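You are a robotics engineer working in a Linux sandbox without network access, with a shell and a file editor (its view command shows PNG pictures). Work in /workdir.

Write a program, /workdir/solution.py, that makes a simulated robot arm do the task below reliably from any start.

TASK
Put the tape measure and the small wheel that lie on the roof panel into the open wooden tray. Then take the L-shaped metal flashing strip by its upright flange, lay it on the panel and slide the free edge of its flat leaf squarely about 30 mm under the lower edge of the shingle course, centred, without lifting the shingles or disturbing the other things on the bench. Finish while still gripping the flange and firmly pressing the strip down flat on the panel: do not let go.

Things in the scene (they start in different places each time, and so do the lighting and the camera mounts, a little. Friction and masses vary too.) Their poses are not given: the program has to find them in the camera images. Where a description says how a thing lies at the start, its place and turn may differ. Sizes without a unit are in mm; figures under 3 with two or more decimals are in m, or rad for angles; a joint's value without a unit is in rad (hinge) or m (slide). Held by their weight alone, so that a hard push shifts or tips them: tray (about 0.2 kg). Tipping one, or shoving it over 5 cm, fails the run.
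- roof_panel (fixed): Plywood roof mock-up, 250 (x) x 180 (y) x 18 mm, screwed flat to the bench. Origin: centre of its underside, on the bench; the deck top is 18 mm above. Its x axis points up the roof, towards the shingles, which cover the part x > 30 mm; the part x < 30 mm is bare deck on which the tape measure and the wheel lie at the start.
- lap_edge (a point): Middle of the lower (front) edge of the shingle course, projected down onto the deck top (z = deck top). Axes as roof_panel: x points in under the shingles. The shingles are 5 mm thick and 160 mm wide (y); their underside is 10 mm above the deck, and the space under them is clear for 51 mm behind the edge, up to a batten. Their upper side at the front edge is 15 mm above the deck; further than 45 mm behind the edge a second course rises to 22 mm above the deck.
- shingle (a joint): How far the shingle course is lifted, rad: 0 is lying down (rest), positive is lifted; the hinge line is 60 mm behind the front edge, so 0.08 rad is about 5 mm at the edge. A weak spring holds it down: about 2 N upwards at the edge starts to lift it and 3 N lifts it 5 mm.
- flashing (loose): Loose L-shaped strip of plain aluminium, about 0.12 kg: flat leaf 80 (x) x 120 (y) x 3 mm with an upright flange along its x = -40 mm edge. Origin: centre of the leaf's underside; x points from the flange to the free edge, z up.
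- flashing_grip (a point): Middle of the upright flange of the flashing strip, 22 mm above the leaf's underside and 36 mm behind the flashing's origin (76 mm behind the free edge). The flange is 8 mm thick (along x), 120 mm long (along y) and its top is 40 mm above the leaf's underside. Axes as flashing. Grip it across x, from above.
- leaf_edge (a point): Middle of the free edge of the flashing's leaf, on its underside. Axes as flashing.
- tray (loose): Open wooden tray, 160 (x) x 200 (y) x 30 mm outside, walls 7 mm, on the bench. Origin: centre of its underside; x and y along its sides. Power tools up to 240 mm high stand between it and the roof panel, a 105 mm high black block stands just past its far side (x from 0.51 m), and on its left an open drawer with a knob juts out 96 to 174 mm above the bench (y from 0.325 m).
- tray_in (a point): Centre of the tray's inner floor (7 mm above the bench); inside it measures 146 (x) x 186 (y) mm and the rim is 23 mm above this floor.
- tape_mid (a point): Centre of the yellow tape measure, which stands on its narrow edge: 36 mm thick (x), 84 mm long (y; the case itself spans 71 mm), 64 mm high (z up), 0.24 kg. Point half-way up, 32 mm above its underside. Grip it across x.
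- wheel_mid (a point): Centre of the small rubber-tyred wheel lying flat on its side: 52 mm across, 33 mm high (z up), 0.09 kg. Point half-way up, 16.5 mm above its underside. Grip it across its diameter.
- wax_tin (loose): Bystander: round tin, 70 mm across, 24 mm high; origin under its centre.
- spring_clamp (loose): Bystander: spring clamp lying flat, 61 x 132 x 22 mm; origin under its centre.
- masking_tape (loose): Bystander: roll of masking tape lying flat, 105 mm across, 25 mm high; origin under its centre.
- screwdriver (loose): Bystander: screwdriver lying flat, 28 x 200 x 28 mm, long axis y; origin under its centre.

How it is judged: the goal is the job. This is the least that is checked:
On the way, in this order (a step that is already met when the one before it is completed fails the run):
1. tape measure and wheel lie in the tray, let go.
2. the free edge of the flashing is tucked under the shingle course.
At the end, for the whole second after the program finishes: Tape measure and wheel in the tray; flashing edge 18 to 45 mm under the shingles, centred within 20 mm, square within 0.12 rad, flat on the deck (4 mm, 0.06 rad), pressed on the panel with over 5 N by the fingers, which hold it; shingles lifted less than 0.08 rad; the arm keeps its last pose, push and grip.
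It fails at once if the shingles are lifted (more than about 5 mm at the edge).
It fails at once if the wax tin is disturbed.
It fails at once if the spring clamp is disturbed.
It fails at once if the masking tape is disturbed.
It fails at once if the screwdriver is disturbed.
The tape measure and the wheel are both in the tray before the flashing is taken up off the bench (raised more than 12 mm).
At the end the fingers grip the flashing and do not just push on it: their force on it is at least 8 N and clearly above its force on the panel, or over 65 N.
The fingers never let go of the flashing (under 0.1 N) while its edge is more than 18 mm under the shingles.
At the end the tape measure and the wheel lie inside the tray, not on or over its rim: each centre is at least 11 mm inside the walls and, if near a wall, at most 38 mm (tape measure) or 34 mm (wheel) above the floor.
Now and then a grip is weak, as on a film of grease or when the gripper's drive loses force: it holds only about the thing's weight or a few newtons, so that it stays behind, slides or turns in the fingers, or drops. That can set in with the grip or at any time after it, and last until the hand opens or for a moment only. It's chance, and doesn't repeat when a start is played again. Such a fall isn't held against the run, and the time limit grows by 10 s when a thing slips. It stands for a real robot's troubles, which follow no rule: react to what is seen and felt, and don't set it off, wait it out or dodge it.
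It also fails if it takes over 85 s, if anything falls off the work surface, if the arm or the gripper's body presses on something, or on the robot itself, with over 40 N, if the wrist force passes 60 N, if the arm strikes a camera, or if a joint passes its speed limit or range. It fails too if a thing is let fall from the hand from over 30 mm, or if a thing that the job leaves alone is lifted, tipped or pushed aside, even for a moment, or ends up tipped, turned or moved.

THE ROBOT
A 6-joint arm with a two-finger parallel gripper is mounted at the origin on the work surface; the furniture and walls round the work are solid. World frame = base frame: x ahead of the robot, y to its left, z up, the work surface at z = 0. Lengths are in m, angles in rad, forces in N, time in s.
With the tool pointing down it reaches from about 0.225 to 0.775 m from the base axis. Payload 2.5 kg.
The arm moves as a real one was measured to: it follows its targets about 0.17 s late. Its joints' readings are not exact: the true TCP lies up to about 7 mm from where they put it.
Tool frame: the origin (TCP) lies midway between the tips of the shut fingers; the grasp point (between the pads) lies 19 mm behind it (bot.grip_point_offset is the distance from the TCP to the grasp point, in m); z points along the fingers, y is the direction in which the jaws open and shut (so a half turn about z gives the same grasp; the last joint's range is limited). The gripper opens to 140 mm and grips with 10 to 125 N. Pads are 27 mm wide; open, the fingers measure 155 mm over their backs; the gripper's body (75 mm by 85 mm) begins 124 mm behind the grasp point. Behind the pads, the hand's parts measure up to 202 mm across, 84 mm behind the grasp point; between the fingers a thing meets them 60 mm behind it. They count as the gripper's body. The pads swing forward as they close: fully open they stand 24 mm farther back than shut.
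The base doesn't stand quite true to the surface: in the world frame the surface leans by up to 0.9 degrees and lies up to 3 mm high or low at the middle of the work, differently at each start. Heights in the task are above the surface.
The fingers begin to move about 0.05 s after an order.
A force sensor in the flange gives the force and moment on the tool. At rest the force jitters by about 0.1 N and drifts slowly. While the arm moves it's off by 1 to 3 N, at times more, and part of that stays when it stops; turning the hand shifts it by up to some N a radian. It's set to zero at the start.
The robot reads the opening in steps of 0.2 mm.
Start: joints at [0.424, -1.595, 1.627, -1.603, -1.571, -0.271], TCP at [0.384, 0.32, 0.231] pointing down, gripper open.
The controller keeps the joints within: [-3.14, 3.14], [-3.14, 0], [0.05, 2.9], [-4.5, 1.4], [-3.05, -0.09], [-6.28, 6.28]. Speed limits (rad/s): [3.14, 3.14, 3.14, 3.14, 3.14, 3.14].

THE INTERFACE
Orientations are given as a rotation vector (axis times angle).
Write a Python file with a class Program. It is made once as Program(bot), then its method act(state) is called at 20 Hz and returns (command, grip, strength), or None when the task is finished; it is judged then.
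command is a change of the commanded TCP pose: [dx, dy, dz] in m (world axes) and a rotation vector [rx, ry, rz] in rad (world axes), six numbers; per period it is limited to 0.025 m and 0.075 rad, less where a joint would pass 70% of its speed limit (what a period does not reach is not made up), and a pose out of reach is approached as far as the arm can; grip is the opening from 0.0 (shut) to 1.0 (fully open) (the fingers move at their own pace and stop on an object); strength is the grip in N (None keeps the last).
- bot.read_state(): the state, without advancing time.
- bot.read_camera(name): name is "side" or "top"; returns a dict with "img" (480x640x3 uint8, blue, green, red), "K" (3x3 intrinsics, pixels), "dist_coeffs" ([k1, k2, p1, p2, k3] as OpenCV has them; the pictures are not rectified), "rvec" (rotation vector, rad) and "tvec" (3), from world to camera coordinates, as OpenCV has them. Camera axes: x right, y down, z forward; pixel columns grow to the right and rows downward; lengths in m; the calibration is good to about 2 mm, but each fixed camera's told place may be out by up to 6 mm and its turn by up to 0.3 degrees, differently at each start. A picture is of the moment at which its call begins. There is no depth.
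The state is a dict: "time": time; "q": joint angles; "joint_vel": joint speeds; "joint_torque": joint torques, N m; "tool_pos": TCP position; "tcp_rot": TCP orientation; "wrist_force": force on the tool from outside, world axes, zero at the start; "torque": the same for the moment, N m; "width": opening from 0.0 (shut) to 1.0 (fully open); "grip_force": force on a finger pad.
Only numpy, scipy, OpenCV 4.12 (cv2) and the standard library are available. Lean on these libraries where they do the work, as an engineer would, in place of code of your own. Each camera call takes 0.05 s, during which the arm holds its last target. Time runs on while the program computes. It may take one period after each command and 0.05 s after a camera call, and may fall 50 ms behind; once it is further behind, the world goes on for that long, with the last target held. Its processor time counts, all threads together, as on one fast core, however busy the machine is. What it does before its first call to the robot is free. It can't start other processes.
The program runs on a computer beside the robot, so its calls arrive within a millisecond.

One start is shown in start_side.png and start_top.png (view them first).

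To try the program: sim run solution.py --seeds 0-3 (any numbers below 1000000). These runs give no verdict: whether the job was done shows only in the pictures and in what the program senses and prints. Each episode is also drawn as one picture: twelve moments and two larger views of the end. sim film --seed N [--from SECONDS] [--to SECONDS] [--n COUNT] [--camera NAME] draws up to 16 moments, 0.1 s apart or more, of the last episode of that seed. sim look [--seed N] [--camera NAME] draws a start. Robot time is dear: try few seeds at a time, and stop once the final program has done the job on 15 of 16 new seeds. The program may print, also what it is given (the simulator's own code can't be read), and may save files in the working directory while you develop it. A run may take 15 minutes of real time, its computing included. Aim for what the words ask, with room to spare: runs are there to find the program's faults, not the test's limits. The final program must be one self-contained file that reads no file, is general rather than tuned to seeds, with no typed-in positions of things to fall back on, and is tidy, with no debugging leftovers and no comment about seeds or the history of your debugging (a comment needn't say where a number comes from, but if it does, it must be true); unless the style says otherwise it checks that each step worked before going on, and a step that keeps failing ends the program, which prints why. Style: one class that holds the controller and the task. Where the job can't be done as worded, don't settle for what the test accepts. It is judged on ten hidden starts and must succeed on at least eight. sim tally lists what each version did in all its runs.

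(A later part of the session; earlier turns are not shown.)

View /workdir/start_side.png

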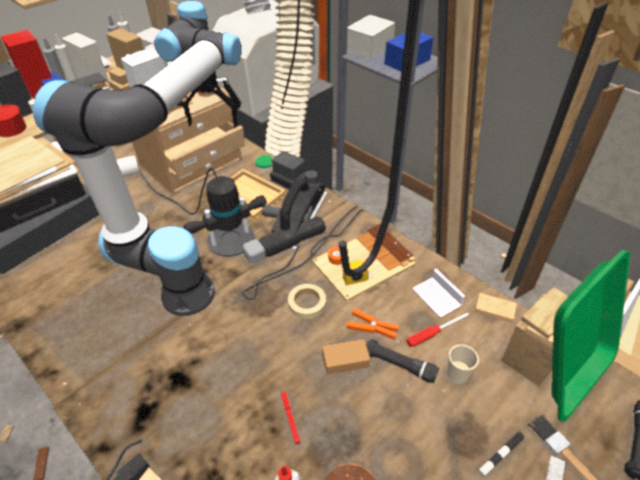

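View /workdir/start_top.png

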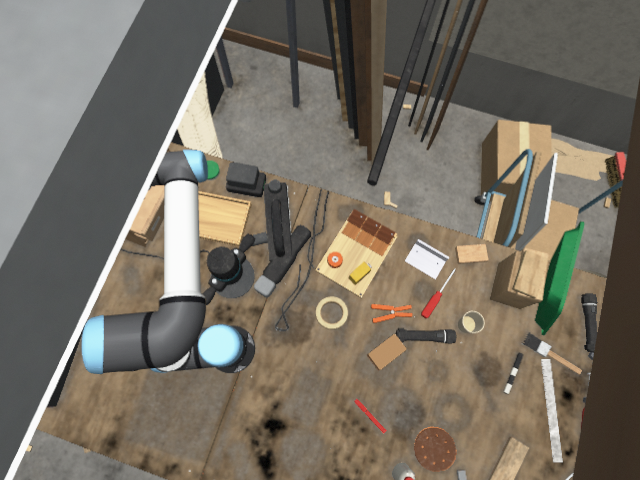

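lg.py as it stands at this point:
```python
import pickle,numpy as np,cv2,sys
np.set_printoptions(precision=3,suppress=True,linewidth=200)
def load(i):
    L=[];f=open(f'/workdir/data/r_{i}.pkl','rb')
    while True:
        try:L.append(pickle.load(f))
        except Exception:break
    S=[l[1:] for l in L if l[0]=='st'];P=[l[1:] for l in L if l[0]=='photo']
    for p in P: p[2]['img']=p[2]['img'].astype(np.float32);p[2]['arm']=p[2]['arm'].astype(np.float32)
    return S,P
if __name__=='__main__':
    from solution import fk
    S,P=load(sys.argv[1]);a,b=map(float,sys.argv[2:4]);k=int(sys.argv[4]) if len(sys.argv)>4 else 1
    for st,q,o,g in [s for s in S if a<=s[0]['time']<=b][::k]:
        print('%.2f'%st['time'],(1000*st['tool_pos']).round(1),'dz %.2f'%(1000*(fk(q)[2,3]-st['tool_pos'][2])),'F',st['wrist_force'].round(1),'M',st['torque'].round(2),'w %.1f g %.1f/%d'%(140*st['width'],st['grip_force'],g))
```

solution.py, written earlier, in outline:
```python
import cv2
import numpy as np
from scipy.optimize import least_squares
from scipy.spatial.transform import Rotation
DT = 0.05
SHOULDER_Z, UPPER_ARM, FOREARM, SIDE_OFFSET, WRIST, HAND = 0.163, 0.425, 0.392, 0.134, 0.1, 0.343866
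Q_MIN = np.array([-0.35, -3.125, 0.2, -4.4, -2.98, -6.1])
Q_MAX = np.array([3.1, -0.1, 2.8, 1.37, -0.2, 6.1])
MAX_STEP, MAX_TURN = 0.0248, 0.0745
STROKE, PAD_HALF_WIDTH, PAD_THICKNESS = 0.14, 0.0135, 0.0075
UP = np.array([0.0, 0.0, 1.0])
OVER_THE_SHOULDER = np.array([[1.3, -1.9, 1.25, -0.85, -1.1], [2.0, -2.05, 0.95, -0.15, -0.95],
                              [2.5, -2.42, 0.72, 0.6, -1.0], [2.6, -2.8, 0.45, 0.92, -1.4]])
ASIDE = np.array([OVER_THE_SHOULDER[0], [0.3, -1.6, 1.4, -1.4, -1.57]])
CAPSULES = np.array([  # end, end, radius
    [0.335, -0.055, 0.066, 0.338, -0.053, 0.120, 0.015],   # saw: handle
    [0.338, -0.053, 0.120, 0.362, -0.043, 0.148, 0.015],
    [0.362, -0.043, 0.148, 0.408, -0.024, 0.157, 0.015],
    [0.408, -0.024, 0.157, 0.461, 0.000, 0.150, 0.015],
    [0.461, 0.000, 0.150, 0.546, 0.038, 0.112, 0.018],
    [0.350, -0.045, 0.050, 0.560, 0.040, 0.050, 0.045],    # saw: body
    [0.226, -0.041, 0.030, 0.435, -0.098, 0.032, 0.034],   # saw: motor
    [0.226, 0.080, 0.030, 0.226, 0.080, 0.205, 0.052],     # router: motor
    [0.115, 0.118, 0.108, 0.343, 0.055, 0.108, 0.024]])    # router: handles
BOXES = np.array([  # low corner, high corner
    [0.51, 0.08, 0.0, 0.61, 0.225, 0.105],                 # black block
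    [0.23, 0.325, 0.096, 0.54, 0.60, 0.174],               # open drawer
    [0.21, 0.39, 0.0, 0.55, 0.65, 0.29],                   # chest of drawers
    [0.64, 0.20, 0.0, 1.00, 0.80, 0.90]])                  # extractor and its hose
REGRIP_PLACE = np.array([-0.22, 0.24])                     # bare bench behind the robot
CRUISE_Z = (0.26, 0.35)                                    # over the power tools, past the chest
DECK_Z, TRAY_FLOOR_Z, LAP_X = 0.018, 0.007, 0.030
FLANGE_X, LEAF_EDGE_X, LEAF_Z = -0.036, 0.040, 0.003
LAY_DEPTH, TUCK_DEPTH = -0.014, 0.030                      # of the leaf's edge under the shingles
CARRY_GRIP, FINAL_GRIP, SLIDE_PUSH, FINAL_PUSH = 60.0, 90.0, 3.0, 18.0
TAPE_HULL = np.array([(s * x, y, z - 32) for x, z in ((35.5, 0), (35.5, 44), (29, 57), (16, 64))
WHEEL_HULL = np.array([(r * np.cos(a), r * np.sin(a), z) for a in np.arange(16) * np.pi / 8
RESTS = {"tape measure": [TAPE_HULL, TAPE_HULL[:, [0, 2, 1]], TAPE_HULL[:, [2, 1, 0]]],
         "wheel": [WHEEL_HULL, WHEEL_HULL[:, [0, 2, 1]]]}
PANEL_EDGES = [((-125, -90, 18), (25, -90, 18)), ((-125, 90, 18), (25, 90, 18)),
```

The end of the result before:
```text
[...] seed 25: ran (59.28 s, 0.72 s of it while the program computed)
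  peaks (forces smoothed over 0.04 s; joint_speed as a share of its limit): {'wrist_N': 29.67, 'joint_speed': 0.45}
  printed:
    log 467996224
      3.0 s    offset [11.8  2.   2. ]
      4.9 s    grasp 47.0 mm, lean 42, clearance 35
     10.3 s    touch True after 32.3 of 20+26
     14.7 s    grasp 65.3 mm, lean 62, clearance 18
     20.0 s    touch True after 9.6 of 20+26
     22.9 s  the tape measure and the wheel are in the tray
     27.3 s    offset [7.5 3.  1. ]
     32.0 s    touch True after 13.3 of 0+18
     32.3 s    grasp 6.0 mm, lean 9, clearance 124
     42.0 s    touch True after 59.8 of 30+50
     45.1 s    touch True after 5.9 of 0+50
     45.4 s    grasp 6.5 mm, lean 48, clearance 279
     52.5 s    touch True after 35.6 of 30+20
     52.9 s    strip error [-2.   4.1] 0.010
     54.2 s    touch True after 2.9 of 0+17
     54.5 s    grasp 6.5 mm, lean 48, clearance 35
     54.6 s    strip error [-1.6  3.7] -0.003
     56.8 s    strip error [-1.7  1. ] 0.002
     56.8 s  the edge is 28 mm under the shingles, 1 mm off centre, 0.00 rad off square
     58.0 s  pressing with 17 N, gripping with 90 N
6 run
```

```bash
cd /workdir; python3 lg.py 45878054 74 83 6; python3 lg.py 467996224 14.5 15.5 2; python3 lg.py 467996224 18 20.6 2
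python3 - <<'E'
from lg import *
from solution import *
def crop(c,p,f=9):
    u,v=project(c,p).astype(int)
    return np.clip(cv2.resize(c['img'][v-33:v+33,u-33:u+33],None,fx=f,fy=f,interpolation=cv2.INTER_CUBIC),0,255).astype(np.uint8),lambda pts:[tuple(((x-(u-33,v-33)+.5)*f).astype(int)) for x in project(c,pts)]
S,P=load('45878054');print([(i,p[0],round(p[1]['time'],1)) for i,p in enumerate(P)])
pr=Program(None);pr.panel=pr.find_panel(P[0][2]);ims=[]
c=[p for p in P if 58<p[1]['time']<59][0][2];e=pr.tucked(.03);ed=strip_edges(c,e,30);T,q=fit_edges(c,ed,e,(.002,.008,.02))
im,m=crop(c,pr.panel[:3,3]);[cv2.circle(im,p,2,(0,0,255),-1) for p in m(apply(T,edge_points(ed)[0]))];ims.append(im)
c=P[-1][2];T=pr.find_strip(c);print(np.linalg.inv(pr.panel)@T);im,m=crop(c,pr.panel[:3,3]);[cv2.circle(im,p,2,(0,0,255),-1) for p in m(apply(T,edge_points(strip_edges(c,T))[0]))];ims.append(im)
for i,ts in(('697819618',(10,26)),('467996224',(13,23))):
  S,P=load(i);print([(i,p[0],round(p[1]['time'],1)) for i,p in enumerate(P)]);pr=Program(None);pr.panel=pr.find_panel(P[0][2]);pr.tray=pr.find_tray(P[4][2])
  for t in ts:
    c=min(P,key=lambda p:abs(p[1]['time']-t))[2];it=pr.find_items(c);im,m=crop(c,pr.tray[:3,3] if t>12 else pr.panel[:3,3],9)
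    [cv2.circle(im,p,2,(0,0,255),-1) for p in m(apply(pr.tray,edge_points(TRAY_EDGES)[0]))]
    for T,h in (it or {}).values(): [cv2.circle(im,p,2,(255,0,0),-1) for p in m(apply(T,h))]
    ims.append(im)
cv2.imwrite('o0.png',np.vstack([np.hstack(ims[:3]),np.hstack(ims[3:])]))
E
```

View /workdir/o0.png

```text
74.04 [ 404.  -247.4   37.7] dz -0.28 F [ 5.4 -6.1  2.8] M [ 0.75 -0.64  0.23] w 6.3 g 60.9/60
74.34 [ 403.6 -247.1   37.5] dz 5.78 F [ 5.5 -5.5  0.6] M [ 1.22 -0.42  0.11] w 29.9 g 0.0/60
74.64 [ 405.8 -247.9   66.2] dz 75.76 F [ 5.1 -5.3 -1.9] M [ 1.39 -0.48  0.1 ] w 29.9 g 0.0/60
74.94 [ 410.8 -246.3  183.4] dz 67.55 F [ 5.5 -6.1  1.1] M [ 1.04 -0.39  0.13] w 29.9 g 0.0/60
75.24 [ 430.4 -178.6  256.2] dz 11.10 F [ 5.  -7.1  1.2] M [ 0.98 -0.26  0.14] w 29.9 g 0.0/60
75.54 [444.6 -44.8 270.8] dz 10.58 F [ 5.6 -4.8  0.8] M [ 0.93 -0.08  0.13] w 29.9 g 0.0/60
75.84 [417.2  91.8 287.1] dz 15.67 F [ 5.6 -3.3  0.7] M [0.67 0.04 0.13] w 29.9 g 0.0/60
76.14 [349.7 212.  312.9] dz 25.46 F [ 5.9 -4.3  0.2] M [0.41 0.05 0.12] w 29.9 g 0.0/60
76.44 [249.9 304.1 347.5] dz 18.69 F [ 6.1 -2.8  0.1] M [ 0.15 -0.05  0.12] w 29.9 g 0.0/60
76.74 [125.5 361.8 376.2] dz 26.07 F [ 6.1 -2.5 -0.7] M [-0.   -0.23  0.11] w 29.9 g 0.0/60
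77.04 [ -8.2 378.6 415.4] dz 30.55 F [ 6.3 -2.3 -0.9] M [-0.1  -0.46  0.09] w 29.9 g 0.0/60
77.34 [-137.5  354.9  460. ] dz 24.96 F [ 3.5 -1.6 -1.1] M [-0.11 -0.63  0.11] w 29.9 g 0.0/60
77.64 [-205.6  324.5  487.1] dz 2.54 F [ 3.9 -0.8 -1.2] M [-0.15 -0.76  0.14] w 29.9 g 0.0/60
78.09 [-208.2  323.4  488.3] dz -11.27 F [ 3.2 -2.1 -1.1] M [-0.16 -0.76  0.14] w 27.0 g 0.0/60
78.39 [-142.   357.5  464.3] dz -27.01 F [ 4.1 -0.7 -1.7] M [-0.14 -0.64  0.1 ] w 27.0 g 0.0/60
78.69 [-16.9 389.9 424.9] dz -25.75 F [ 3.7 -1.4  0.6] M [-0.1  -0.49  0.09] w 27.0 g 0.0/60
78.99 [117.1 385.5 388.2] dz -21.12 F [ 4.7 -1.4  0.9] M [-0.04 -0.26  0.09] w 27.0 g 0.0/60
79.29 [246.  342.5 358.9] dz -19.05 F [ 5.1 -3.8 -0.3] M [ 0.1  -0.07  0.12] w 27.0 g 0.0/60
79.59 [357.8 265.2 329.6] dz -19.32 F [ 6.3 -2.8  1. ] M [0.3  0.03 0.11] w 27.0 g 0.0/60
79.89 [443.7 159.  303.3] dz -13.55 F [ 5.  -4.   0.2] M [0.55 0.08 0.12] w 27.0 g 0.0/60
80.19 [497.5  32.1 284.4] dz -9.94 F [ 5.6 -3.4  1. ] M [0.79 0.01 0.11] w 27.0 g 0.0/60
80.49 [ 514.4 -105.4  270.6] dz -6.75 F [ 5.7 -6.2  1.3] M [ 1.01 -0.14  0.14] w 27.0 g 0.0/60
80.79 [ 496.2 -235.4  254.4] dz -48.08 F [ 5.  -6.1  2.6] M [ 0.9  -0.3   0.13] w 27.0 g 0.0/60
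81.09 [ 482.3 -284.3  167. ] dz -55.69 F [ 5.  -5.3  0.6] M [ 1.26 -0.45  0.13] w 27.0 g 0.0/60
81.39 [ 478.  -285.8  109.1] dz -11.47 F [ 4.9 -5.7  0.5] M [ 1.27 -0.42  0.1 ] w 27.0 g 0.0/60
81.69 [ 478.3 -286.    83.7] dz -28.83 F [ 4.9 -5.5  1.5] M [ 1.19 -0.42  0.11] w 27.0 g 0.0/60
81.99 [ 478.2 -286.3   47.6] dz -7.14 F [ 0.8  8.3 30.5] M [-1.98  2.21 -1.55] w 27.0 g 15.3/60
14.53 [ 369.1 -312.6   56.9] dz -0.02 F [3.3 2.7 4.3] M [ 1.18 -0.8   0.21] w 68.6 g 7.8/60
14.63 [ 369.2 -312.7   57.3] dz -0.38 F [-1.   0.9  4.2] M [ 0.67 -0.32 -0.28] w 65.3 g 60.8/60
14.73 [ 369.2 -312.7   57.3] dz 2.28 F [-0.8  1.3  4.6] M [ 0.7  -0.35 -0.25] w 65.3 g 60.8/60
14.83 [ 369.1 -312.6   57.6] dz 12.19 F [ 0.1 -0.1 -1.6] M [ 2.12 -1.08  0.01] w 65.3 g 60.2/60
14.93 [ 368.9 -312.4   61.3] dz 21.31 F [ 0.   0.2 -2.7] M [ 2.29 -1.13 -0.02] w 65.3 g 60.3/60
15.03 [ 369.1 -312.5   70.3] dz 24.60 F [ 0.6 -0.1 -2.2] M [ 2.23 -1.09 -0.03] w 65.3 g 60.3/60
15.13 [ 369.3 -312.5   81.9] dz 19.48 F [-0.2 -0.1 -1.6] M [ 2.15 -1.05 -0.02] w 65.3 g 60.3/60
15.23 [ 369.3 -312.5   92.5] dz 9.70 F [ 0.1 -0.1 -1. ] M [ 2.05 -1.01 -0.01] w 65.3 g 60.2/60
15.33 [ 369.2 -312.5   98.6] dz 9.11 F [-0.3  0.1 -1.7] M [ 2.11 -1.04 -0.02] w 65.3 g 60.3/60
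15.43 [ 369.1 -312.5  102.2] dz 24.39 F [-0.1 -0.2 -2.5] M [ 2.27 -1.11 -0.03] w 65.3 g 60.3/60
18.03 [364.6 184.4 103. ] dz -44.37 F [ 1.   0.5 -3.8] M [-0.01 -1.58  0.01] w 65.3 g 60.6/60
18.13 [362.6 184.5  77. ] dz -20.28 F [ 0.3  0.1 -4.2] M [-0.01 -1.55 -0.  ] w 65.3 g 60.6/60
18.23 [361.4 184.4  63.8] dz -7.11 F [ 0.3  0.5 -3.3] M [-0.02 -1.48  0.01] w 65.3 g 60.6/60
18.33 [361.1 184.4  58.8] dz -2.15 F [ 0.5  0.  -1.9] M [-0.02 -1.42 -0.01] w 65.3 g 60.6/60
18.43 [361.  184.4  57.3] dz -0.59 F [-0.2  0.2 -2.2] M [-0.   -1.39 -0.01] w 65.3 g 60.6/60
18.53 [361.  184.4  56.8] dz -0.10 F [ 0.2 -0.2 -2.2] M [-0.01 -1.38  0.01] w 65.3 g 60.6/60
18.63 [361.  184.4  56.6] dz 0.03 F [ 0.3  0.1 -2.1] M [-0.02 -1.38  0.01] w 65.3 g 60.6/60
18.73 [361.1 184.4  56.6] dz -1.18 F [ 0.3  0.2 -1.8] M [-0.02 -1.38 -0.  ] w 65.3 g 60.6/60
18.83 [361.1 184.4  56.4] dz -3.45 F [ 0.4  0.1 -1.8] M [-0.02 -1.34  0.01] w 65.3 g 60.6/60
18.93 [361.1 184.4  55. ] dz -4.55 F [ 0.3  0.2 -1.8] M [-0.01 -1.38  0.01] w 65.3 g 60.6/60
19.03 [361.1 184.4  52.8] dz -4.90 F [ 0.7  0.  -2. ] M [-0.01 -1.37  0.  ] w 65.3 g 60.6/60
19.13 [361.1 184.4  50.4] dz -5.01 F [ 0.4  0.2 -1.8] M [-0.01 -1.38 -0.01] w 65.3 g 60.6/60
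19.23 [361.1 184.4  48. ] dz -5.04 F [ 0.4  0.1 -1.8] M [-0.   -1.37 -0.01] w 65.3 g 60.6/60
19.33 [361.6 184.5  46.4] dz 2.44 F [ 7.1  0.5 37.3] M [-0.4   3.91 -0.02] w 65.3 g 63.0/60
19.43 [361.2 184.4  47.5] dz 1.36 F [-0.3  0.  -2.1] M [-0.03 -1.37  0.  ] w 65.3 g 60.6/60
19.53 [361.1 184.4  48.3] dz 0.57 F [ 0.1  0.1 -2.4] M [-0.02 -1.37 -0.  ] w 65.3 g 60.6/60
19.63 [361.1 184.4  48.6] dz -1.05 F [ 0.2  0.3 -2.3] M [-0.03 -1.36  0.  ] w 65.3 g 60.6/60
19.73 [361.1 184.4  48.4] dz -2.07 F [ 0.6  0.1 -2.2] M [-0.03 -1.37  0.02] w 65.3 g 60.6/60
19.83 [361.1 184.4  47.4] dz -2.43 F [ 0.9  0.2 -0.1] M [-0.06 -1.14  0.  ] w 65.3 g 60.7/60
19.93 [361.4 184.5  46.8] dz 0.22 F [ 3.9  1.1 19.2] M [-0.26  1.53 -0.03] w 65.3 g 61.9/60
20.03 [361.2 184.4  47.7] dz -0.59 F [ 0.9  0.3 -1.9] M [-0.02 -1.35 -0.01] w 65.3 g 60.6/60
20.13 [361.1 184.4  47.4] dz -0.29 F [0.6 0.2 0.3] M [-0.01 -0.96 -0.01] w 75.2 g 0.0/60
20.23 [361.1 184.5  47.2] dz -0.12 F [ 0.6  0.2 -0.1] M [-0.01 -0.95  0.  ] w 87.2 g 0.0/60
20.33 [361.1 184.4  47.1] dz 0.30 F [ 0.6  0.1 -0.2] M [-0.02 -0.94 -0.01] w 87.4 g 0.0/60
20.43 [361.  184.4  47.1] dz 5.73 F [ 0.6  0.1 -0.2] M [-0.02 -0.97  0.01] w 87.4 g 0.0/60
20.53 [361.  184.4  48.7] dz 23.05 F [ 0.5  0.3 -1.2] M [-0.01 -1.01  0.  ] w 87.4 g 0.0/60
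[(0, 'top', 0.0), (1, 'side', 0.0), (2, 'top', 3.1), (3, 'side', 3.1), (4, 'top', 3.1), (5, 'top', 14.3), (6, 'top', 25.2), (7, 'top', 29.6), (8, 'side', 29.6), (9, 'top', 54.6), (10, 'top', 56.2), (11, 'top', 58.3), (12, 'top', 61.3), (13, 'top', 62.5), (14, 'top', 65.0), (15, 'top', 67.9), (16, 'top', 69.1), (17, 'top', 71.6), (18, 'top', 77.7)]
[[-1.    -0.011  0.    -0.014]
 [ 0.011 -1.     0.     0.002]
 [ 0.     0.     1.     0.018]
 [ 0.     0.     0.     1.   ]]
[(0, 'top', 0.0), (1, 'side', 0.0), (2, 'top', 3.1), (3, 'side', 3.1), (4, 'top', 3.1), (5, 'top', 8.5), (6, 'top', 11.8), (7, 'top', 26.0)]
[(0, 'top', 0.0), (1, 'side', 0.0), (2, 'top', 3.0), (3, 'side', 3.0), (4, 'top', 3.0), (5, 'top', 12.8), (6, 'top', 22.9), (7, 'top', 27.3), (8, 'side', 27.3), (9, 'top', 52.9), (10, 'top', 54.6), (11, 'top', 56.8)]
```

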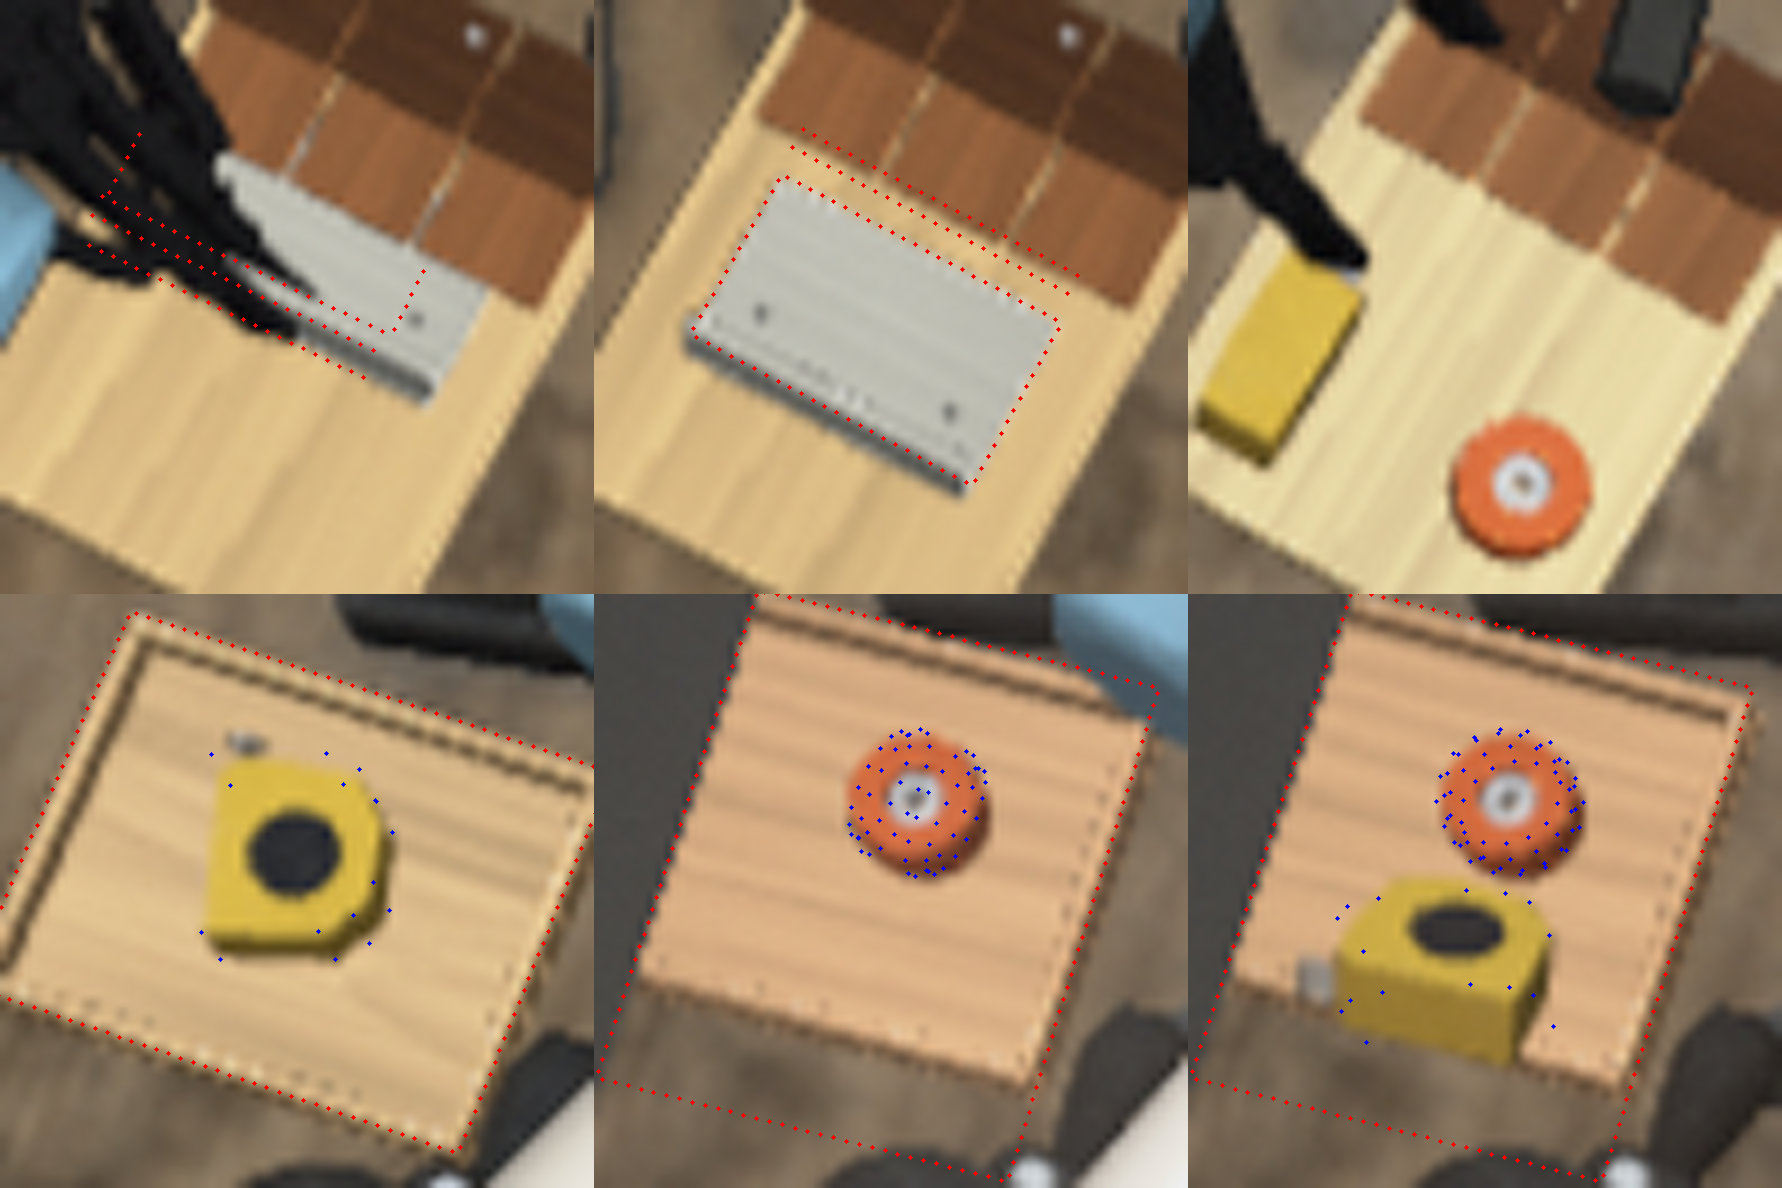

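```bash
cd /workdir; python3 lg.py 697819618 17.3 18.3 2; python3 lg.py 697819618 21.5 24.2 2; sim film --seed 22 --from 22.8 --to 24.4 --n 8 --camera side; python3 - <<'E'
from lg import *
from solution import *
import glob
cs=[pickle.load(open(f,'rb'))[1]['top'] for f in glob.glob('data/p_*')]+[load(f[7:-4])[1][0][2] for f in glob.glob('data/r_*')]
r=[]
for c in cs:
    c=dict(c);c['R']=cv2.Rodrigues(c['rvec'])[0];y=np.arange(.1,.7,.002)
    v=sample(c['img'].astype(np.float32),project(c,vec(-.15,y,0)[None]))[0];g=(abs(v[:,2]-v[:,0])<14)
    k=[i for i in range(len(y)-30) if g[i:i+30].all() and y[i]>.22];r.append((round(eye(c)[1],3),round(y[k[0]],3) if k else 9))
print(sorted(set(r),key=lambda x:x[1]))
E
ls -t pics | head -1
```

```text
17.32 [ 407.7 -236.7   37.2] dz -0.04 F [ 0.6 -1.2  1.3] M [ 1.23 -0.25  0.02] w 91.1 g 0.0/60
17.42 [ 407.8 -236.9   37.5] dz -0.39 F [-1.6  3.8 19.9] M [-1.31  1.5  -0.87] w 67.4 g 55.9/60
17.52 [ 407.9 -237.    37.8] dz -0.09 F [ 0.5 -0.   7.6] M [ 0.13  0.16 -0.08] w 67.2 g 60.0/60
17.62 [ 408.  -237.1   38. ] dz 6.12 F [ 1.2 -2.1  6. ] M [ 0.04 -0.24  0.05] w 66.7 g 60.8/60
17.72 [ 407.6 -236.6   39. ] dz 17.38 F [ 0.7 -0.8 -2.3] M [ 1.87 -0.36 -0.01] w 66.7 g 60.8/60
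17.82 [ 407.6 -236.5   45.5] dz 23.72 F [ 0.5 -0.8 -1.8] M [ 1.81 -0.36  0.01] w 66.7 g 60.8/60
17.92 [ 407.8 -236.6   56.2] dz 23.26 F [ 1.  -1.2 -1. ] M [ 1.75 -0.36  0.  ] w 66.7 g 60.8/60
18.02 [ 408.  -236.7   67.9] dz 14.28 F [ 0.1 -0.6 -1.3] M [ 1.67 -0.35  0.02] w 66.7 g 60.8/60
18.12 [ 408.  -236.7   76.5] dz 7.53 F [ 0.2 -1.1 -1. ] M [ 1.64 -0.34 -0.  ] w 66.7 g 60.8/60
18.22 [ 407.8 -236.6   80.6] dz 14.59 F [ 0.3 -1.2 -1.3] M [ 1.74 -0.36  0.01] w 66.7 g 60.8/60
21.52 [406.9 229.1  47.8] dz -4.95 F [ 1.2 -0.8 -2.1] M [0.32 0.06 0.  ] w 66.7 g 61.0/60
21.62 [406.9 229.1  45.4] dz -4.96 F [ 1.4 -0.4 -1.7] M [ 0.33  0.08 -0.01] w 66.7 g 61.0/60
21.72 [406.9 229.1  42.9] dz -4.97 F [ 1.2 -0.8 -1.9] M [ 0.33  0.06 -0.  ] w 66.7 g 61.0/60
21.82 [406.9 229.1  40.4] dz -4.97 F [ 1.4 -0.9 -1.8] M [ 0.33  0.07 -0.01] w 66.7 g 61.0/60
21.92 [406.9 229.1  37.9] dz -3.79 F [ 1.8 -1.  -1.9] M [0.31 0.05 0.  ] w 66.7 g 61.0/60
22.02 [406.9 229.1  35.7] dz -2.94 F [ 1.2 -0.8 -1.7] M [0.32 0.07 0.01] w 66.7 g 61.0/60
22.12 [406.9 229.1  34.1] dz -2.63 F [ 1.  -0.5 -2. ] M [0.33 0.07 0.01] w 66.7 g 61.0/60
22.22 [406.9 229.1  32.7] dz -2.54 F [ 1.  -0.9 -2.3] M [ 0.31  0.06 -0.  ] w 66.7 g 61.0/60
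22.32 [406.9 229.1  31.4] dz -2.52 F [ 0.9 -0.7 -1.5] M [0.32 0.07 0.  ] w 66.7 g 61.0/60
22.42 [406.9 229.1  30.1] dz -2.51 F [ 1.5 -0.9 -2.1] M [ 0.33  0.06 -0.01] w 66.7 g 61.0/60
22.52 [406.9 229.1  28.8] dz -2.51 F [ 1.3 -0.6 -1.5] M [ 0.32  0.08 -0.  ] w 66.7 g 61.0/60
22.62 [406.9 229.1  27.5] dz -2.50 F [ 1.1 -0.8 -1.5] M [0.32 0.08 0.01] w 66.7 g 61.0/60
22.72 [406.9 229.1  26.2] dz -2.51 F [ 1.7 -0.7 -2. ] M [0.31 0.06 0.  ] w 66.7 g 61.0/60
22.82 [406.9 229.1  24.9] dz -2.51 F [ 1.2 -0.7 -1.6] M [ 0.32  0.07 -0.01] w 66.7 g 61.0/60
22.92 [406.9 229.1  23.6] dz -2.50 F [ 1.2 -0.7 -1.7] M [0.33 0.06 0.01] w 66.7 g 61.0/60
23.02 [406.9 229.1  22.3] dz -2.51 F [ 1.1 -0.7 -2. ] M [0.32 0.06 0.01] w 66.7 g 61.0/60
23.12 [407.  229.1  21.1] dz 4.00 F [-1.6 -1.   7.9] M [-0.09  0.75 -0.09] w 66.7 g 62.1/60
23.22 [407.3 229.1  21.3] dz -0.18 F [ 1.6 -0.8 -1.3] M [ 0.31 -0.04  0.01] w 66.7 g 61.0/60
23.32 [407.  229.1  21.6] dz -0.45 F [ 1.2 -0.7 -1.7] M [ 0.33  0.08 -0.  ] w 66.7 g 61.0/60
23.42 [407.1 229.1  21.3] dz -0.17 F [ 0.9 -0.6  0.6] M [0.23 0.05 0.01] w 87.9 g 0.0/60
23.52 [407.1 229.1  21.2] dz -0.07 F [ 1.  -0.8  0.4] M [0.23 0.06 0.  ] w 89.3 g 0.0/60
23.62 [407.1 229.1  21.1] dz 1.86 F [ 1.2 -0.6  0.8] M [ 0.24  0.05 -0.  ] w 89.3 g 0.0/60
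23.72 [407.1 229.1  21.5] dz 12.75 F [ 1.3 -0.9 -0. ] M [ 0.24  0.05 -0.01] w 89.3 g 0.0/60
23.82 [407.3 229.2  25.3] dz 36.08 F [ 1.  -0.5 -1.1] M [ 0.25  0.05 -0.01] w 89.3 g 0.0/60
23.92 [408.4 229.5  38.4] dz 63.96 F [ 0.8 -1.6 -1.4] M [ 0.25  0.06 -0.  ] w 89.3 g 0.0/60
24.02 [410.4 230.2  64.8] dz 84.06 F [ 0.4 -1.7 -1.2] M [ 0.25  0.02 -0.  ] w 89.3 g 0.0/60
24.12 [412.3 230.9 102.8] dz 92.88 F [ 0.6 -1.1 -0.3] M [0.24 0.03 0.  ] w 89.3 g 0.0/60
picture: /workdir/pics/part_4_22.png
[(np.float64(-0.262), np.float64(0.22)), (np.float64(-0.245), np.float64(0.22)), (np.float64(-0.243), np.float64(0.22)), (np.float64(-0.265), np.float64(0.22)), (np.float64(-0.26), np.float64(0.22)), (np.float64(-0.264), np.float64(0.228)), (np.float64(-0.286), np.float64(0.236)), (np.float64(-0.277), np.float64(0.24)), (np.float64(-0.272), np.float64(0.24)), (np.float64(-0.255), np.float64(0.246)), (np.float64(-0.255), np.float64(0.248)), (np.float64(-0.258), np.float64(0.25)), (np.float64(-0.252), np.float64(0.254)), (np.float64(-0.286), np.float64(0.254)), (np.float64(-0.265), np.float64(0.258)), (np.float64(-0.278), np.float64(0.26)), (np.float64(-0.285), np.float64(0.264)), (np.float64(-0.26), np.float64(0.266)), (np.float64(-0.26), np.float64(0.27)), (np.float64(-0.261), np.float64(0.272)), (np.float64(-0.285), np.float64(0.272)), (np.float64(-0.287), np.float64(0.28)), (np.float64(-0.299), np.float64(0.284))]
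part_4_22.png
```

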